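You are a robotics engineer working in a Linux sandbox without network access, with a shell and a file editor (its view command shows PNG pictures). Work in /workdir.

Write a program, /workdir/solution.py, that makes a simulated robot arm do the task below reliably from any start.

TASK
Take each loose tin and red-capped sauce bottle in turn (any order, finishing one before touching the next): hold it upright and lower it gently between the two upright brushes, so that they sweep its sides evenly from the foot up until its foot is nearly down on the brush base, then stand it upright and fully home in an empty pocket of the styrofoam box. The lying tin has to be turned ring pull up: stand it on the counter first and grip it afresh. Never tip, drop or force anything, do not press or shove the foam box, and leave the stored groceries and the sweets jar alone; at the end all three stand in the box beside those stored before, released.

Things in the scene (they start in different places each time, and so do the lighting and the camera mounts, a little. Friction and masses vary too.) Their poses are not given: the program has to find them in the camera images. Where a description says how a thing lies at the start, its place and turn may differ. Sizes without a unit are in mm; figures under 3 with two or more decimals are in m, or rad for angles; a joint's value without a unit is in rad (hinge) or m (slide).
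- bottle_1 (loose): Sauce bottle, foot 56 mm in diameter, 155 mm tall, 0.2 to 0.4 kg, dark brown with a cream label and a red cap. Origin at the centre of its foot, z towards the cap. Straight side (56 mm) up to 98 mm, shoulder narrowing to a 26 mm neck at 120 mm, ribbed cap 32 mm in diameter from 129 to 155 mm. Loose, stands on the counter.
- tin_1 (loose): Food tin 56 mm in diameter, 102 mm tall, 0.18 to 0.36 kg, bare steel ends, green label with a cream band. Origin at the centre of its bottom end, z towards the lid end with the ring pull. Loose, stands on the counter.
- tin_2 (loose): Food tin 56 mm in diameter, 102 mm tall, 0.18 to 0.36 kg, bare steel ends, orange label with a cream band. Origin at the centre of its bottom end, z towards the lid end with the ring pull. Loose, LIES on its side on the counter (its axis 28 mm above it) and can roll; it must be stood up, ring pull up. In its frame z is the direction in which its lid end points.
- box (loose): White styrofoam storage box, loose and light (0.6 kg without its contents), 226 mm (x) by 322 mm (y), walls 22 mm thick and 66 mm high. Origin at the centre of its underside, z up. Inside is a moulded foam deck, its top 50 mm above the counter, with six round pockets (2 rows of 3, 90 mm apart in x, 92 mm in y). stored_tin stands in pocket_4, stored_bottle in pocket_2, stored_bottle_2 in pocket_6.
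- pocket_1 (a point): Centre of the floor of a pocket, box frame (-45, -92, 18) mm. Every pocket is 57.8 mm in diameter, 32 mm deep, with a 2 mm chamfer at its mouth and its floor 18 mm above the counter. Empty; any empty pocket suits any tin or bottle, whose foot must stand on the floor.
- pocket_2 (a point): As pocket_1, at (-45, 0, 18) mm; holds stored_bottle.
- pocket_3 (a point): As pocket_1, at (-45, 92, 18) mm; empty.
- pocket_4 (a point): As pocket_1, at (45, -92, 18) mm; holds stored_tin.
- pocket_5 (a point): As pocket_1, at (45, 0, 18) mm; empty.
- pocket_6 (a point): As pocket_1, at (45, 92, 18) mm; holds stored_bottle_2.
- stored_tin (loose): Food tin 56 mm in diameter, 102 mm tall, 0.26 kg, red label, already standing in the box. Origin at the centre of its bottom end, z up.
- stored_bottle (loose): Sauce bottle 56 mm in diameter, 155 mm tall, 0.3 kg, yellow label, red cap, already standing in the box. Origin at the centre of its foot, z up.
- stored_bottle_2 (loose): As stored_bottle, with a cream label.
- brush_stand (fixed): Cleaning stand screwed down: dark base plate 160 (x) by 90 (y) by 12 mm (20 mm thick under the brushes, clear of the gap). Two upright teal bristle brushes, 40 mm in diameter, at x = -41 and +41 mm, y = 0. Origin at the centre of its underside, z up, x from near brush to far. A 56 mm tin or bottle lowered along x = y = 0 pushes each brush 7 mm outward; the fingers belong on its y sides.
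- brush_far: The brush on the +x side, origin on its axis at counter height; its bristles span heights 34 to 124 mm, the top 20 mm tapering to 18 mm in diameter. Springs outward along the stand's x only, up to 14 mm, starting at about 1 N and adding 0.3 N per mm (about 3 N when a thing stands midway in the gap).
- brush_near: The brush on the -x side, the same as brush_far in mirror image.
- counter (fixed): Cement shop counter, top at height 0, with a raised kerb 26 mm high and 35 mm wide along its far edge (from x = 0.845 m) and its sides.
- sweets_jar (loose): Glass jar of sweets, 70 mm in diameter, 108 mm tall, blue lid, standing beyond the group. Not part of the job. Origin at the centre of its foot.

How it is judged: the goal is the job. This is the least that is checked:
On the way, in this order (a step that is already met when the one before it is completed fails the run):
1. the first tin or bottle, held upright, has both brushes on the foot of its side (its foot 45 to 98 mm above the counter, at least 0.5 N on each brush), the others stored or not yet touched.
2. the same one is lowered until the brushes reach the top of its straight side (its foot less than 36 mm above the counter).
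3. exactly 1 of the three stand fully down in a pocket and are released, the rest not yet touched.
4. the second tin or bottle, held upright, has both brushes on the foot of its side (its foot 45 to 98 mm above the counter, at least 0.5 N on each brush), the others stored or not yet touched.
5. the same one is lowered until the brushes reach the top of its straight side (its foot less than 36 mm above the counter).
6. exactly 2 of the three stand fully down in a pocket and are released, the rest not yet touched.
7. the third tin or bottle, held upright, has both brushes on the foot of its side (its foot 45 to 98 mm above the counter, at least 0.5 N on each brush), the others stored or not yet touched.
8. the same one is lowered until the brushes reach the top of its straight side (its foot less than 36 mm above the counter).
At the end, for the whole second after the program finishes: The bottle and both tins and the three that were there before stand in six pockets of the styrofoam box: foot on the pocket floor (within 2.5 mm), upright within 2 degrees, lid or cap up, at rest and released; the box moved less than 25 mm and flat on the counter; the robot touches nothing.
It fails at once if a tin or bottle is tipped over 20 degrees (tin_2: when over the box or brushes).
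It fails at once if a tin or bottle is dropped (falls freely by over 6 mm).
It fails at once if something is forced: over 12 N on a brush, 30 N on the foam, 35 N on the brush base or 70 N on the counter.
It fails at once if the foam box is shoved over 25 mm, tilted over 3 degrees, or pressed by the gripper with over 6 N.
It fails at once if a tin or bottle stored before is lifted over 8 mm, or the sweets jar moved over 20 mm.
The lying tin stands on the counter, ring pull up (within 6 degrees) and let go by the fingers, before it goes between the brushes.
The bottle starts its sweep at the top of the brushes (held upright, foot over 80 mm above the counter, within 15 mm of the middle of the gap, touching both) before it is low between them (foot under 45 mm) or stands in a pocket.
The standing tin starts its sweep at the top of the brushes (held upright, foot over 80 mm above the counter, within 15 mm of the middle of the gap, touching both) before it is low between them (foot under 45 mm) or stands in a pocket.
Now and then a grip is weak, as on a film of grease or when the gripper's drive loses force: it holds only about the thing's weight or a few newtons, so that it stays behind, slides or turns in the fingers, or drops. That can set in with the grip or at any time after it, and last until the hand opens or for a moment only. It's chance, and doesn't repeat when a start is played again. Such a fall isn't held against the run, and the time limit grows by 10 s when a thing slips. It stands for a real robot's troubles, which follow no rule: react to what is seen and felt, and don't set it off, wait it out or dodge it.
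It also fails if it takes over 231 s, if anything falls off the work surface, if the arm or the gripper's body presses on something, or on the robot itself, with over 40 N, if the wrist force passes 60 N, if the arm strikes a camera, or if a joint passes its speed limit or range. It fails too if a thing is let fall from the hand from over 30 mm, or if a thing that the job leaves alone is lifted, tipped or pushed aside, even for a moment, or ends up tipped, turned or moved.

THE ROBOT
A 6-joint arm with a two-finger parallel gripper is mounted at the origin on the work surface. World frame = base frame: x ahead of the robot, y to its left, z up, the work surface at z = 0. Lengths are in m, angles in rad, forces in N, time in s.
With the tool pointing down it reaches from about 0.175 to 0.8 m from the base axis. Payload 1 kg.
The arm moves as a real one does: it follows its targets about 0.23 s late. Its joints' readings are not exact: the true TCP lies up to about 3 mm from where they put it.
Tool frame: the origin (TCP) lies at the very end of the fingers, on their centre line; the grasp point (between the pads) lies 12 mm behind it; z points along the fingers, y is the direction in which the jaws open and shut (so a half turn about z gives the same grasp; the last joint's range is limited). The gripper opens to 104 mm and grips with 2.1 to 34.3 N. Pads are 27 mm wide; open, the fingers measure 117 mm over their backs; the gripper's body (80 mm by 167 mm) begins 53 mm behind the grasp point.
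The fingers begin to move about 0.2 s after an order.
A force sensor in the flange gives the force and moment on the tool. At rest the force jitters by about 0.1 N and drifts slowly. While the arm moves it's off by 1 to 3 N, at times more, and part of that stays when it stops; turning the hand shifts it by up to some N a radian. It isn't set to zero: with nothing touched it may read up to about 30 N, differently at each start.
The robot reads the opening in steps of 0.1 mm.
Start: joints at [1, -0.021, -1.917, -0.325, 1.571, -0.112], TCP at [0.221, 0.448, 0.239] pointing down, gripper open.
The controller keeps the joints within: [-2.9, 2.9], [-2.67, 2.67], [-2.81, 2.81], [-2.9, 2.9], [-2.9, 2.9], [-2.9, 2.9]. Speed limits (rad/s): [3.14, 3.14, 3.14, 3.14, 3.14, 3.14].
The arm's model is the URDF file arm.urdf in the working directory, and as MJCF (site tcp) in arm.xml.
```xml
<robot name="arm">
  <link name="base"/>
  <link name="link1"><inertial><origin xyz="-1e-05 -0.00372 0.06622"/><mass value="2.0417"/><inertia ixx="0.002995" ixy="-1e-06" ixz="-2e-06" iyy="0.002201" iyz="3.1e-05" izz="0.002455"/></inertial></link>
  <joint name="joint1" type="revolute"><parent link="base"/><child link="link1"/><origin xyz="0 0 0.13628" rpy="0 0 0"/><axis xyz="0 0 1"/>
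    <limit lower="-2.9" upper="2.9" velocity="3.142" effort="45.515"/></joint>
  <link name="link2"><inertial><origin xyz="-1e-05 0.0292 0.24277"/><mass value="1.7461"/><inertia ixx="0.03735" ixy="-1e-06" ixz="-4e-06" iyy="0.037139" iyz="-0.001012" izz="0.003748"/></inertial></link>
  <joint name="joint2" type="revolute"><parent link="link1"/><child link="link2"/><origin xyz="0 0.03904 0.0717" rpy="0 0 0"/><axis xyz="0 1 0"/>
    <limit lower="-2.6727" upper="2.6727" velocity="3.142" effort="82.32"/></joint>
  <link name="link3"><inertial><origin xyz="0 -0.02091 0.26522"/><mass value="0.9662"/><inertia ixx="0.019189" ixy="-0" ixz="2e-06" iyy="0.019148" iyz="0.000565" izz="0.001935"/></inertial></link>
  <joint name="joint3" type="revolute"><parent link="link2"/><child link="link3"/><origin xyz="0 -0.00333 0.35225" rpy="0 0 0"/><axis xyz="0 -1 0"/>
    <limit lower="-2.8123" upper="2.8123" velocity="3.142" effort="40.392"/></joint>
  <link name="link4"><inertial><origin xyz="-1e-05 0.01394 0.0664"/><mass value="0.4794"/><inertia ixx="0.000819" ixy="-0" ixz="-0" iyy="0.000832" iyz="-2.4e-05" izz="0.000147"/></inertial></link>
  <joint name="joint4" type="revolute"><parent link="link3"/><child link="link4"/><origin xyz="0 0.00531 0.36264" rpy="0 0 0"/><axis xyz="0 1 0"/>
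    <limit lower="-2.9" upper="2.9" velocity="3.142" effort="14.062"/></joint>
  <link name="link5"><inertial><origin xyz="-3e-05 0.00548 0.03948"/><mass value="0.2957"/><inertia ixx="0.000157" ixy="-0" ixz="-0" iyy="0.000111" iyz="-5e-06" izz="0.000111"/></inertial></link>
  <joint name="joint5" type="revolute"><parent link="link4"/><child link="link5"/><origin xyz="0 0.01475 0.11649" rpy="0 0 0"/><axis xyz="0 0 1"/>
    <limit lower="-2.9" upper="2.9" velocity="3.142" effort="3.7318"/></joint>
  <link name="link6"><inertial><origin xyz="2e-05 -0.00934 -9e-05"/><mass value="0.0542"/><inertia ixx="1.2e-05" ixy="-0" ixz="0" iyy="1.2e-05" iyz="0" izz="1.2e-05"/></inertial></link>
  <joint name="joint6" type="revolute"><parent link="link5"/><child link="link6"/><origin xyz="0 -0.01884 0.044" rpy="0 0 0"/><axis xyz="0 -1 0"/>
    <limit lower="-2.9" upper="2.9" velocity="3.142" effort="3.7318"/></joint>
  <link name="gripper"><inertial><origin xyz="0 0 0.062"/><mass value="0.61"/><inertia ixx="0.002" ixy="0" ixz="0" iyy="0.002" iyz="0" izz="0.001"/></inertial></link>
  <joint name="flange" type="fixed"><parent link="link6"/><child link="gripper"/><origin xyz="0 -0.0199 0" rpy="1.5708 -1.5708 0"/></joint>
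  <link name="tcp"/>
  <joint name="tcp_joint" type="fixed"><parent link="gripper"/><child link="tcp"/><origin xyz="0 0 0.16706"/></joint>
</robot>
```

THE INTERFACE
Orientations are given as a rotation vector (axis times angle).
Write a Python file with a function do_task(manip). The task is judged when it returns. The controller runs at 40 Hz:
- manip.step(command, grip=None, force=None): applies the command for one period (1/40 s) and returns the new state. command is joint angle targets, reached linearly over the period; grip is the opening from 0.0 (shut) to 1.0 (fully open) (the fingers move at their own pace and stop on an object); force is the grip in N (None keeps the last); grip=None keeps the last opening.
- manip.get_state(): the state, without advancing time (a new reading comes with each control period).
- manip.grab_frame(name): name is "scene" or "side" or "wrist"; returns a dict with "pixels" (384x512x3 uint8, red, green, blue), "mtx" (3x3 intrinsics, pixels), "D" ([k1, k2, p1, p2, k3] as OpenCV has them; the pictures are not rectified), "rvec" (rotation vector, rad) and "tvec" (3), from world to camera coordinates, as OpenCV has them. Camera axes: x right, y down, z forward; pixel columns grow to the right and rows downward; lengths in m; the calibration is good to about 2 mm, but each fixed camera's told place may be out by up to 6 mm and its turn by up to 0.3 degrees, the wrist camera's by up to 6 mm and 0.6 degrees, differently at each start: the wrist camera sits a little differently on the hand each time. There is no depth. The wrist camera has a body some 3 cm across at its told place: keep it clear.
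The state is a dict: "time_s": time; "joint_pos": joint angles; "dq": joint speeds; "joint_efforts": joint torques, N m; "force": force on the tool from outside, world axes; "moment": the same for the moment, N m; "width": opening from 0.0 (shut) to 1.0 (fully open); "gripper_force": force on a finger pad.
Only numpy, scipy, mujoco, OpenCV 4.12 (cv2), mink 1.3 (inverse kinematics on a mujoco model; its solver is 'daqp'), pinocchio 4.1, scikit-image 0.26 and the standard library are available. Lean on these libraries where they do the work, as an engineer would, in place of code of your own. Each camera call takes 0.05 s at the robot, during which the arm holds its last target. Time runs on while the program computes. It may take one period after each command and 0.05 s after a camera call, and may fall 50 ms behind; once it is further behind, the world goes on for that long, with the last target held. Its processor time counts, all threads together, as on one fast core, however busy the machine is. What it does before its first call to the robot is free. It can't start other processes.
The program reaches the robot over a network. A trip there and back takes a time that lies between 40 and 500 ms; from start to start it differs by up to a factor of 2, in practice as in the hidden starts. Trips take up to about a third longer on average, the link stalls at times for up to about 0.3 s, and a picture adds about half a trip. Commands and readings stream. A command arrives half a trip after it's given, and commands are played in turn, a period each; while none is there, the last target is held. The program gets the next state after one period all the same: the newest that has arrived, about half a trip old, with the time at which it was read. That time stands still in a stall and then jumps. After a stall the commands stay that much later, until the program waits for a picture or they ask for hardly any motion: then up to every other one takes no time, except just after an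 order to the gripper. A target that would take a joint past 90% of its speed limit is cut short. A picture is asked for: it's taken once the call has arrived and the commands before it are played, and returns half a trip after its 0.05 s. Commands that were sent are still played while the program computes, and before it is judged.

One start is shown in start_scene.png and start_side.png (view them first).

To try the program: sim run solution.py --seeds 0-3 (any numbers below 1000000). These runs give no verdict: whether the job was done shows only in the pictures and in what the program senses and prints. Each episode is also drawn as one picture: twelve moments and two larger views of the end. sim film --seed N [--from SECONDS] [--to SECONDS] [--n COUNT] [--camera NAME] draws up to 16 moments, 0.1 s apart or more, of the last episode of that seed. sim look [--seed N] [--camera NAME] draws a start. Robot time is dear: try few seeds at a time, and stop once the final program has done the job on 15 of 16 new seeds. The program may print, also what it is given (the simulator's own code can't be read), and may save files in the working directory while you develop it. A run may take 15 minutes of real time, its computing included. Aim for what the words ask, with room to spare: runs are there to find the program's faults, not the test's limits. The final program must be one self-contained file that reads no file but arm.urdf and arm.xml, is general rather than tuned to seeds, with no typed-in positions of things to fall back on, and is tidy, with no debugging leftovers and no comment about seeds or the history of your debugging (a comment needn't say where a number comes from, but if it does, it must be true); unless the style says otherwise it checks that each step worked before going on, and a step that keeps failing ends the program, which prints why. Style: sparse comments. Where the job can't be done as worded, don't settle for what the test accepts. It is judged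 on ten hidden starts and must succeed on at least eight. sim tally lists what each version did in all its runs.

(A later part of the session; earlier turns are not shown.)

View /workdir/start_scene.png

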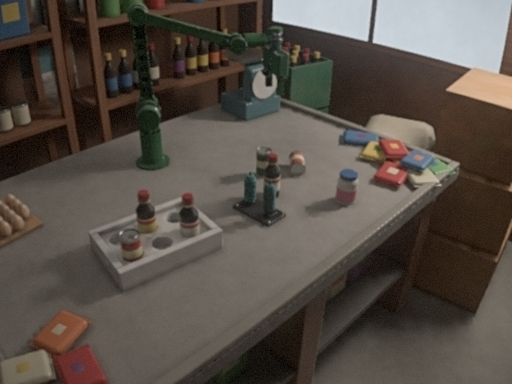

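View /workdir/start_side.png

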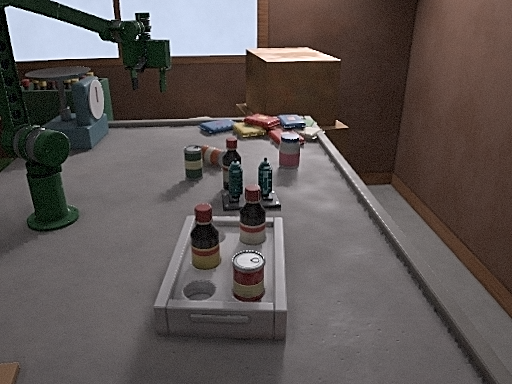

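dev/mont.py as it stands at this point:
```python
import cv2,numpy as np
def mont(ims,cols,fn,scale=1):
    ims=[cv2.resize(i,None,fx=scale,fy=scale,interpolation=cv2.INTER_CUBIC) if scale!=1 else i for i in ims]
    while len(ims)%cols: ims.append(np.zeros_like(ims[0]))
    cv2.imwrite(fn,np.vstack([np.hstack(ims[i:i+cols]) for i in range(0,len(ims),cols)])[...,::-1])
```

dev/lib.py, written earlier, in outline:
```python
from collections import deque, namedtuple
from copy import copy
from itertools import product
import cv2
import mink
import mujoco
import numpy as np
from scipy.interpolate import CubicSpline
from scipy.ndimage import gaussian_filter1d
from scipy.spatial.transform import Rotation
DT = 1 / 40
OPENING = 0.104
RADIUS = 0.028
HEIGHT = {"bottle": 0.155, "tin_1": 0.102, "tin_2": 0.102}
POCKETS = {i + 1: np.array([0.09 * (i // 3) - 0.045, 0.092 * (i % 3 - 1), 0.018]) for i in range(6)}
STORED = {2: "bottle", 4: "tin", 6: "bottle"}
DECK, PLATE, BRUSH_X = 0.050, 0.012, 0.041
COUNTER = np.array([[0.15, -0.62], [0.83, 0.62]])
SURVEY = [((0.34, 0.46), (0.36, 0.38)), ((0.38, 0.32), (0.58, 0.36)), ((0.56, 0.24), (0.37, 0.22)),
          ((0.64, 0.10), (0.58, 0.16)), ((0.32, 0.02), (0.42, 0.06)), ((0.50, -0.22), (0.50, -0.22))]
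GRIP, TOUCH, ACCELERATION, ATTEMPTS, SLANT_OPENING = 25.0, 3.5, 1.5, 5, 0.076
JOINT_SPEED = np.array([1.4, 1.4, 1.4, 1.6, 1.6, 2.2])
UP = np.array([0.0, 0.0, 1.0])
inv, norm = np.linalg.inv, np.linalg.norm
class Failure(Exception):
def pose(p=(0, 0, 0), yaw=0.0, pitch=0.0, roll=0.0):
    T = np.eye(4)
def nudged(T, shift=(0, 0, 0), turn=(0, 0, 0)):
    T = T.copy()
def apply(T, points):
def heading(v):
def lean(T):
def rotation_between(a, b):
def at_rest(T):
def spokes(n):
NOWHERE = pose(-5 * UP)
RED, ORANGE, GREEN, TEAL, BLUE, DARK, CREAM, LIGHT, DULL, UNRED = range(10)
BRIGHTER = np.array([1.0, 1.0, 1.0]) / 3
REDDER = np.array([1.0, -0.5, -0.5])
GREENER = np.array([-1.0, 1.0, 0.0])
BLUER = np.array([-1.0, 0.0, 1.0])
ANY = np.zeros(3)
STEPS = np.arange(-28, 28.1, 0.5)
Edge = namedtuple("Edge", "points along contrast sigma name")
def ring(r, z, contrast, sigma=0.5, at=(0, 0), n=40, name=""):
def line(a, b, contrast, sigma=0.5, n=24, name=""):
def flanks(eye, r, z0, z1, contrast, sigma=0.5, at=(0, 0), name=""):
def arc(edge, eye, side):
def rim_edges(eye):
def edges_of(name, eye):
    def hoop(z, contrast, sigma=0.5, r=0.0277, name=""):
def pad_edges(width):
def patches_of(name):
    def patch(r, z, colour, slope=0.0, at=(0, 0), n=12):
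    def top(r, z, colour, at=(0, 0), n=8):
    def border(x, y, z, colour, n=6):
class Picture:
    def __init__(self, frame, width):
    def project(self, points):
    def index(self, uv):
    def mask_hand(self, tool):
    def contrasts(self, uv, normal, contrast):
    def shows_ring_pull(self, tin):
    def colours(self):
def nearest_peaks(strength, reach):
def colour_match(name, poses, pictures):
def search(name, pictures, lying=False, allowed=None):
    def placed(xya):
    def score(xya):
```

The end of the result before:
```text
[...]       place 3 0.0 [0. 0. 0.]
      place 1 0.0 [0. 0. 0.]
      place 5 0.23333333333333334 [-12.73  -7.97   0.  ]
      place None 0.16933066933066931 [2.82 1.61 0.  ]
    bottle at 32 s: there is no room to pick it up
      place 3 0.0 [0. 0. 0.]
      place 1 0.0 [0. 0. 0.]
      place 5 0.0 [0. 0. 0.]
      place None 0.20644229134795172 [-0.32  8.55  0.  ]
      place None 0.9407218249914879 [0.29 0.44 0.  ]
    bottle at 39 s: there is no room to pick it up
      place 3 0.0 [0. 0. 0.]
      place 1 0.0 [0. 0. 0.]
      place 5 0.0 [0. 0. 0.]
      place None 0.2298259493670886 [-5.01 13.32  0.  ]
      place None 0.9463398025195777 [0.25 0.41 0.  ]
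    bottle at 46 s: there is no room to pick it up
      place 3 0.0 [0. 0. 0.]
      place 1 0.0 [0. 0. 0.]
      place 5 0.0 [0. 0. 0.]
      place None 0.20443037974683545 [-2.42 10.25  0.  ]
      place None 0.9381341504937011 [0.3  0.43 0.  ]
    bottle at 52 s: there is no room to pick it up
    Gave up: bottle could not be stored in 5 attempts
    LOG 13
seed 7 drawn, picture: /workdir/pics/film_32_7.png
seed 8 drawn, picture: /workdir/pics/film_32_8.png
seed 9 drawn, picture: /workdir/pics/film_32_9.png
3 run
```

```bash
cd /workdir; python - <<'E'
import sys,pickle; sys.path.insert(0,'dev')
from mont import mont
from lib import *
np.set_printoptions(precision=2,suppress=True,linewidth=250)
L=pickle.load(open('data/r_13.pkl','rb')); mont([c[1]['pixels'] for c in L['calls'] if c[0]=='frame'][-3:],3,'pics/a.png')
print({k:v[:3,2:].T for k,v in L['fits'][-1]['poses'].items()})
m=Model()
for k,a,b in((15,146.8,151.5),(14,98,103)):
  L=pickle.load(open('data/r_%d.pkl'%k,'rb')); T0=None
  for c in L['calls'][::4]:
    if c[0]=='step' and a<c[1]['time_s']<b:
        A=m.fk(c[1]['joint_pos'])@pose(.07*UP); C=m.fk(c[2])@pose(.07*UP)
        if T0 is None: T0=C; q0=c[2]
        print('%.2f'%c[1]['time_s'],(C-T0)[:3,3]*1e3,(A-T0)[:3,3]*1e3,(c[1]['joint_pos']-c[2])*1e3)
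E
```

View /workdir/pics/a.png

```text
{'mount': array([[-0.26, -0.  ,  0.97],
       [ 0.07,  0.02, -0.15]]), 'box': array([[ 0.  ,  0.  ,  1.  ],
       [ 0.54, -0.21,  0.  ]]), 'stand': array([[0.  , 0.  , 1.  ],
       [0.58, 0.12, 0.  ]]), 'jar': array([[0.  , 0.  , 1.  ],
       [0.67, 0.31, 0.  ]]), 'tin_1': array([[0.  , 0.  , 1.  ],
       [0.44, 0.22, 0.  ]]), 'tin_2': array([[-0.96,  0.29,  0.  ],
       [ 0.38,  0.29,  0.03]]), 'bottle': array([[0.16, 0.99, 0.  ],
       [0.57, 0.21, 0.03]])}
146.85 [0. 0. 0.] [ 0.34 -0.25 12.41] [ -0.03 -18.94  15.14  32.43  -0.43   0.01]
146.94 [-0.15  0.17 -9.65] [ 0.43 -0.27 10.37] [ -0.06 -31.36  23.55  52.14  -0.75   0.01]
147.02 [ -0.28   0.32 -18.23] [ 0.37 -0.23  6.86] [ -0.14 -40.48  28.48  65.81  -0.9   -0.03]
147.15 [ -0.36   0.42 -23.46] [-0.08  0.02 -2.76] [ -0.14 -34.72  22.63  55.81  -0.75  -0.11]
147.25 [ -0.38   0.44 -24.92] [-0.39  0.19 -9.14] [ -0.17 -27.18  16.84  43.57  -0.54  -0.06]
147.34 [ -0.38   0.44 -24.94] [ -0.16   0.15 -13.9 ] [ -0.2  -18.86  11.67  29.56  -0.36  -0.07]
147.44 [ -0.38   0.44 -24.94] [ -0.41   0.3  -19.02] [ -0.15 -10.37   6.25  16.65  -0.24  -0.09]
147.55 [ -0.38   0.44 -24.94] [ -0.49   0.35 -22.39] [-0.16 -4.59  2.68  7.58 -0.11 -0.07]
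147.64 [ -0.38   0.44 -24.94] [ -0.38   0.32 -23.65] [-0.18 -2.24  1.37  3.56 -0.06 -0.02]
147.74 [ -0.38   0.44 -24.94] [ -0.33   0.3  -24.3 ] [-0.2  -1.02  0.68  1.46 -0.03 -0.06]
147.99 [ -0.38   0.45 -24.94] [ -0.37   0.35 -24.81] [-0.15 -0.2   0.09  0.15 -0.   -0.05]
148.09 [ -0.37   0.63 -24.8 ] [ -0.36   0.33 -24.84] [-0.52  0.18  0.01 -0.34  0.   -0.43]
148.18 [ -0.35   0.94 -24.57] [ -0.38   0.33 -24.87] [-1.06  0.73 -0.1  -0.94 -0.02 -0.94]
148.28 [ -0.35   1.   -24.53] [ -0.37   0.33 -24.87] [-1.14  0.84 -0.1  -1.06 -0.05 -1.06]
148.39 [ -0.35   1.   -24.53] [ -0.39   0.34 -24.88] [-1.15  0.81 -0.15 -1.07 -0.04 -0.81]
148.49 [ -0.35   1.   -24.53] [ -0.39   0.47 -24.92] [-0.93  0.85 -0.18 -1.03 -0.01 -0.48]
148.50 [ -0.35   1.   -24.53] [ -0.37   0.43 -24.9 ] [-0.97  0.85 -0.16 -1.09 -0.05 -0.44]
148.68 [ -0.35   1.   -24.53] [ -0.42   0.78 -24.95] [-0.42  0.84 -0.11 -0.56  0.01 -0.16]
149.01 [ -0.32   0.94 -24.46] [ -0.51   1.06 -25.04] [ 0.08  0.87 -0.32 -0.31  0.04  0.05]
149.10 [ -0.2    0.64 -24.09] [ -0.51   1.07 -25.06] [ 0.57  1.13 -1.29 -1.52  0.01  0.48]
149.20 [ -0.12   0.45 -23.85] [ -0.54   1.06 -25.07] [ 0.82  1.27 -1.87 -2.09  0.01  0.78]
149.31 [ -0.12   0.45 -23.85] [ -0.7    1.1  -25.08] [ 0.82  1.1  -1.88 -1.42 -0.01  0.77]
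149.41 [ -0.12   0.45 -23.85] [ -0.79   1.16 -24.95] [ 0.85  0.71 -1.85 -0.78  0.01  0.82]
149.50 [ -0.12   0.45 -23.85] [ -0.87   1.17 -24.86] [ 0.83  0.39 -1.9  -0.39  0.01  0.6 ]
149.61 [ -0.12   0.45 -23.85] [ -0.93   1.17 -24.84] [ 0.8   0.25 -1.94 -0.16  0.01  0.3 ]
149.72 [ -0.12   0.45 -23.85] [ -0.65   1.11 -24.49] [ 0.84  0.09 -1.33 -0.05  0.04  0.15]
149.94 [ -0.12   0.45 -23.85] [ -0.24   0.74 -24.01] [ 0.41 -0.02 -0.38 -0.02  0.06  0.09]
150.04 [ -0.07   0.23 -23.89] [ -0.2    0.62 -23.94] [ 0.56 -0.33 -0.52  0.03  0.05  0.39]
150.13 [  0.02  -0.11 -23.94] [ -0.19   0.57 -23.93] [ 1.02 -0.78 -0.92  0.07  0.08  0.89]
150.24 [  0.03  -0.18 -23.95] [ -0.1    0.34 -23.81] [ 0.78 -0.88 -0.76  0.02  0.07  0.81]
150.34 [  0.03  -0.18 -23.95] [  0.01   0.14 -23.67] [ 0.49 -0.88 -0.42  0.07  0.07  0.48]
150.44 [  0.03  -0.18 -23.95] [  0.1   -0.08 -23.54] [ 0.17 -0.89 -0.17  0.04  0.05  0.21]
150.54 [  0.03  -0.18 -23.95] [  0.1   -0.15 -23.55] [ 0.06 -0.83 -0.12  0.04  0.06  0.11]
150.64 [  0.03  -0.18 -23.95] [  0.13  -0.18 -23.5 ] [ 0.04 -0.86 -0.03  0.07  0.03  0.08]
150.97 [ -0.    -0.1  -24.03] [  0.15  -0.22 -23.46] [-0.16 -0.91  0.28  0.35  0.08 -0.09]
151.07 [ -0.21   0.31 -24.46] [  0.15  -0.19 -23.49] [-0.69 -0.93  1.64  1.76  0.05 -0.73]
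151.17 [ -0.34   0.57 -24.73] [  0.15  -0.19 -23.5 ] [-1.07 -0.96  2.48  2.63  0.06 -1.1 ]
151.28 [ -0.33   0.57 -23.84] [  0.15  -0.2  -23.59] [-1.09  0.82  1.59  0.09  0.06 -1.1 ]
151.36 [ -0.29   0.55 -15.51] [  0.34  -0.27 -23.57] [ -1.08  15.4   -7.46 -24.23   0.01  -0.87]
151.47 [-0.18  0.52  3.63] [  0.22  -0.23 -23.64] [ -1.11  46.41 -30.16 -77.43   0.07  -0.49]
98.01 [0. 0. 0.] [ 0.75 -0.22 25.5 ] [  0.17 -38.09  30.36  67.85   0.02   0.54]
98.12 [-0.09  0.03 -4.82] [ 0.37 -0.08 16.2 ] [  0.15 -32.55  24.16  56.96   0.     0.42]
98.22 [-0.12  0.03 -6.14] [0.07 0.03 8.56] [  0.1  -23.29  16.62  40.78   0.07   0.3 ]
98.32 [-0.12  0.03 -6.15] [-0.2   0.07  1.7 ] [  0.01 -12.76   8.89  22.88  -0.01   0.18]
98.41 [-0.12  0.03 -6.15] [-0.24  0.07 -2.25] [-0.03 -6.44  4.46 11.88  0.    0.07]
98.52 [-0.12  0.03 -6.15] [-0.11  0.02 -4.46] [-0.01 -2.73  1.94  4.91  0.02  0.05]
98.62 [-0.12  0.03 -6.15] [-0.01 -0.02 -5.25] [-0.01 -1.34  0.98  2.04  0.01  0.03]
98.72 [-0.12  0.03 -6.15] [-0.01 -0.02 -5.68] [-0.01 -0.62  0.53  0.83 -0.   -0.02]
98.95 [-0.12  0.03 -6.15] [-0.05 -0.01 -6.01] [-0.02 -0.14  0.16  0.07 -0.02  0.01]
99.04 [-0.24  0.09 -6.19] [-0.08  0.02 -6.08] [-0.    0.19  0.57  0.27  0.01  0.04]
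99.16 [-0.44  0.17 -6.25] [-0.08  0.03 -6.08] [ 0.01  0.55  1.3   0.6   0.03 -0.01]
99.26 [-0.47  0.19 -6.26] [-0.17  0.06 -6.21] [ 0.    0.7   1.2   0.54  0.03 -0.  ]
99.35 [-0.47  0.19 -6.26] [-0.32  0.14 -6.37] [ 0.03  0.67  0.74  0.37  0.01 -0.  ]
99.45 [-0.47  0.19 -6.26] [-0.44  0.17 -6.49] [ 0.01  0.64  0.39  0.18 -0.01  0.01]
99.55 [-0.47  0.19 -6.87] [-0.51  0.19 -6.58] [-0.02 -0.38  0.76  1.69  0.01 -0.02]
99.65 [-0.48  0.19 -7.48] [-0.5   0.23 -6.61] [ 0.04 -1.37  1.26  3.16  0.03  0.  ]
99.76 [-0.48  0.19 -8.09] [-0.47  0.2  -6.63] [ 0.02 -2.43  1.49  3.98 -0.01  0.04]
99.85 [-0.48  0.19 -8.69] [-0.37  0.12 -6.65] [-0.02 -3.41  1.7   4.49 -0.03  0.03]
99.95 [-0.49  0.19 -9.3 ] [-0.35  0.15 -7.1 ] [ 0.04 -3.7   1.8   4.78 -0.01  0.02]
100.04 [-0.49  0.19 -9.91] [-0.43  0.14 -7.75] [-0.04 -3.7   1.78  5.03  0.01 -0.02]
100.15 [ -0.49   0.2  -10.52] [-0.46  0.2  -8.53] [ 0.02 -3.42  1.73  4.94  0.01 -0.06]
100.24 [ -0.5    0.2  -11.12] [-0.48  0.16 -9.13] [-0.05 -3.43  1.79  5.07  0.01 -0.02]
100.36 [ -0.5    0.2  -11.73] [-0.47  0.2  -9.86] [ 0.03 -3.2   1.71  4.79 -0.01 -0.05]
100.46 [ -0.5    0.2  -12.34] [ -0.52   0.19 -10.54] [-0.03 -3.11  1.7   4.89  0.   -0.04]
100.56 [ -0.51   0.2  -12.95] [ -0.5    0.2  -11.12] [-0.   -3.16  1.69  4.84  0.02 -0.06]
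100.66 [ -0.51   0.2  -13.55] [ -0.48   0.19 -11.71] [-0.02 -3.15  1.73  4.82  0.03 -0.03]
100.76 [ -0.51   0.2  -14.16] [ -0.49   0.2  -12.34] [-0.   -3.13  1.71  4.8   0.03 -0.05]
100.84 [ -0.52   0.21 -14.77] [ -0.52   0.2  -12.89] [-0.02 -3.27  1.75  5.06  0.04 -0.08]
100.96 [ -0.52   0.21 -15.38] [ -0.54   0.22 -13.61] [ 0.01 -3.11  1.61  4.81 -0.01 -0.03]
101.05 [ -0.52   0.21 -15.98] [ -0.49   0.2  -14.11] [-0.01 -3.24  1.72  4.9   0.02 -0.05]
101.15 [ -0.53   0.21 -16.59] [ -0.5    0.18 -14.72] [-0.01 -3.23  1.75  4.94 -0.04 -0.06]
101.25 [ -0.53   0.21 -17.2 ] [ -0.53   0.2  -15.35] [-0.02 -3.25  1.66  4.92  0.01 -0.02]
101.35 [ -0.53   0.21 -17.81] [ -0.54   0.2  -15.94] [-0.04 -3.29  1.63  4.92  0.02 -0.05]
101.46 [ -0.53   0.21 -18.41] [ -0.52   0.22 -16.62] [-0.01 -3.15  1.6   4.75  0.05 -0.07]
101.56 [ -0.54   0.21 -19.02] [ -0.52   0.22 -17.2 ] [ 0.01 -3.19  1.64  4.82  0.03 -0.04]
101.66 [ -0.54   0.22 -19.63] [ -0.55   0.23 -17.86] [ 0.02 -3.14  1.57  4.78  0.   -0.04]
101.75 [ -0.54   0.22 -20.24] [ -0.53   0.19 -18.38] [-0.04 -3.27  1.67  4.93  0.   -0.03]
101.85 [ -0.54   0.22 -20.24] [ -0.54   0.21 -18.98] [ 0.01 -2.22  1.12  3.34 -0.04 -0.05]
101.95 [ -0.54   0.22 -20.24] [ -0.54   0.19 -19.54] [-0.04 -1.22  0.61  1.81  0.01 -0.08]
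102.05 [ -0.54   0.22 -20.24] [ -0.57   0.2  -19.94] [-0.04 -0.54  0.28  0.91 -0.01 -0.04]
102.15 [ -0.54   0.22 -20.24] [ -0.52   0.22 -20.08] [ 0.03 -0.25  0.16  0.37 -0.03 -0.03]
102.26 [ -0.54   0.22 -20.24] [ -0.54   0.21 -20.18] [-0.02 -0.1   0.05  0.13  0.   -0.06]
102.35 [ -0.54   0.22 -20.24] [ -0.53   0.24 -20.2 ] [ 0.03 -0.07  0.03  0.08  0.03 -0.04]
102.45 [ -0.54   0.22 -20.29] [ -0.53   0.22 -20.21] [-0.   -0.13  0.08  0.18  0.02 -0.1 ]
102.56 [ -0.55   0.22 -20.64] [ -0.54   0.23 -20.22] [ 0.03 -0.73  0.36  1.08  0.   -0.04]
102.64 [ -0.55   0.22 -21.44] [ -0.52   0.2  -20.24] [-0.01 -2.09  1.07  3.1   0.01 -0.05]
102.75 [ -0.56   0.22 -22.75] [ -0.5    0.2  -20.41] [-0.02 -4.11  2.05  6.03  0.05 -0.06]
102.85 [ -0.57   0.23 -24.55] [ -0.51   0.19 -20.87] [-0.01 -6.52  3.19  9.6  -0.01 -0.12]
102.96 [ -0.58   0.23 -26.71] [ -0.52   0.19 -21.82] [-0.03 -8.76  4.16 12.82 -0.02 -0.06]
```

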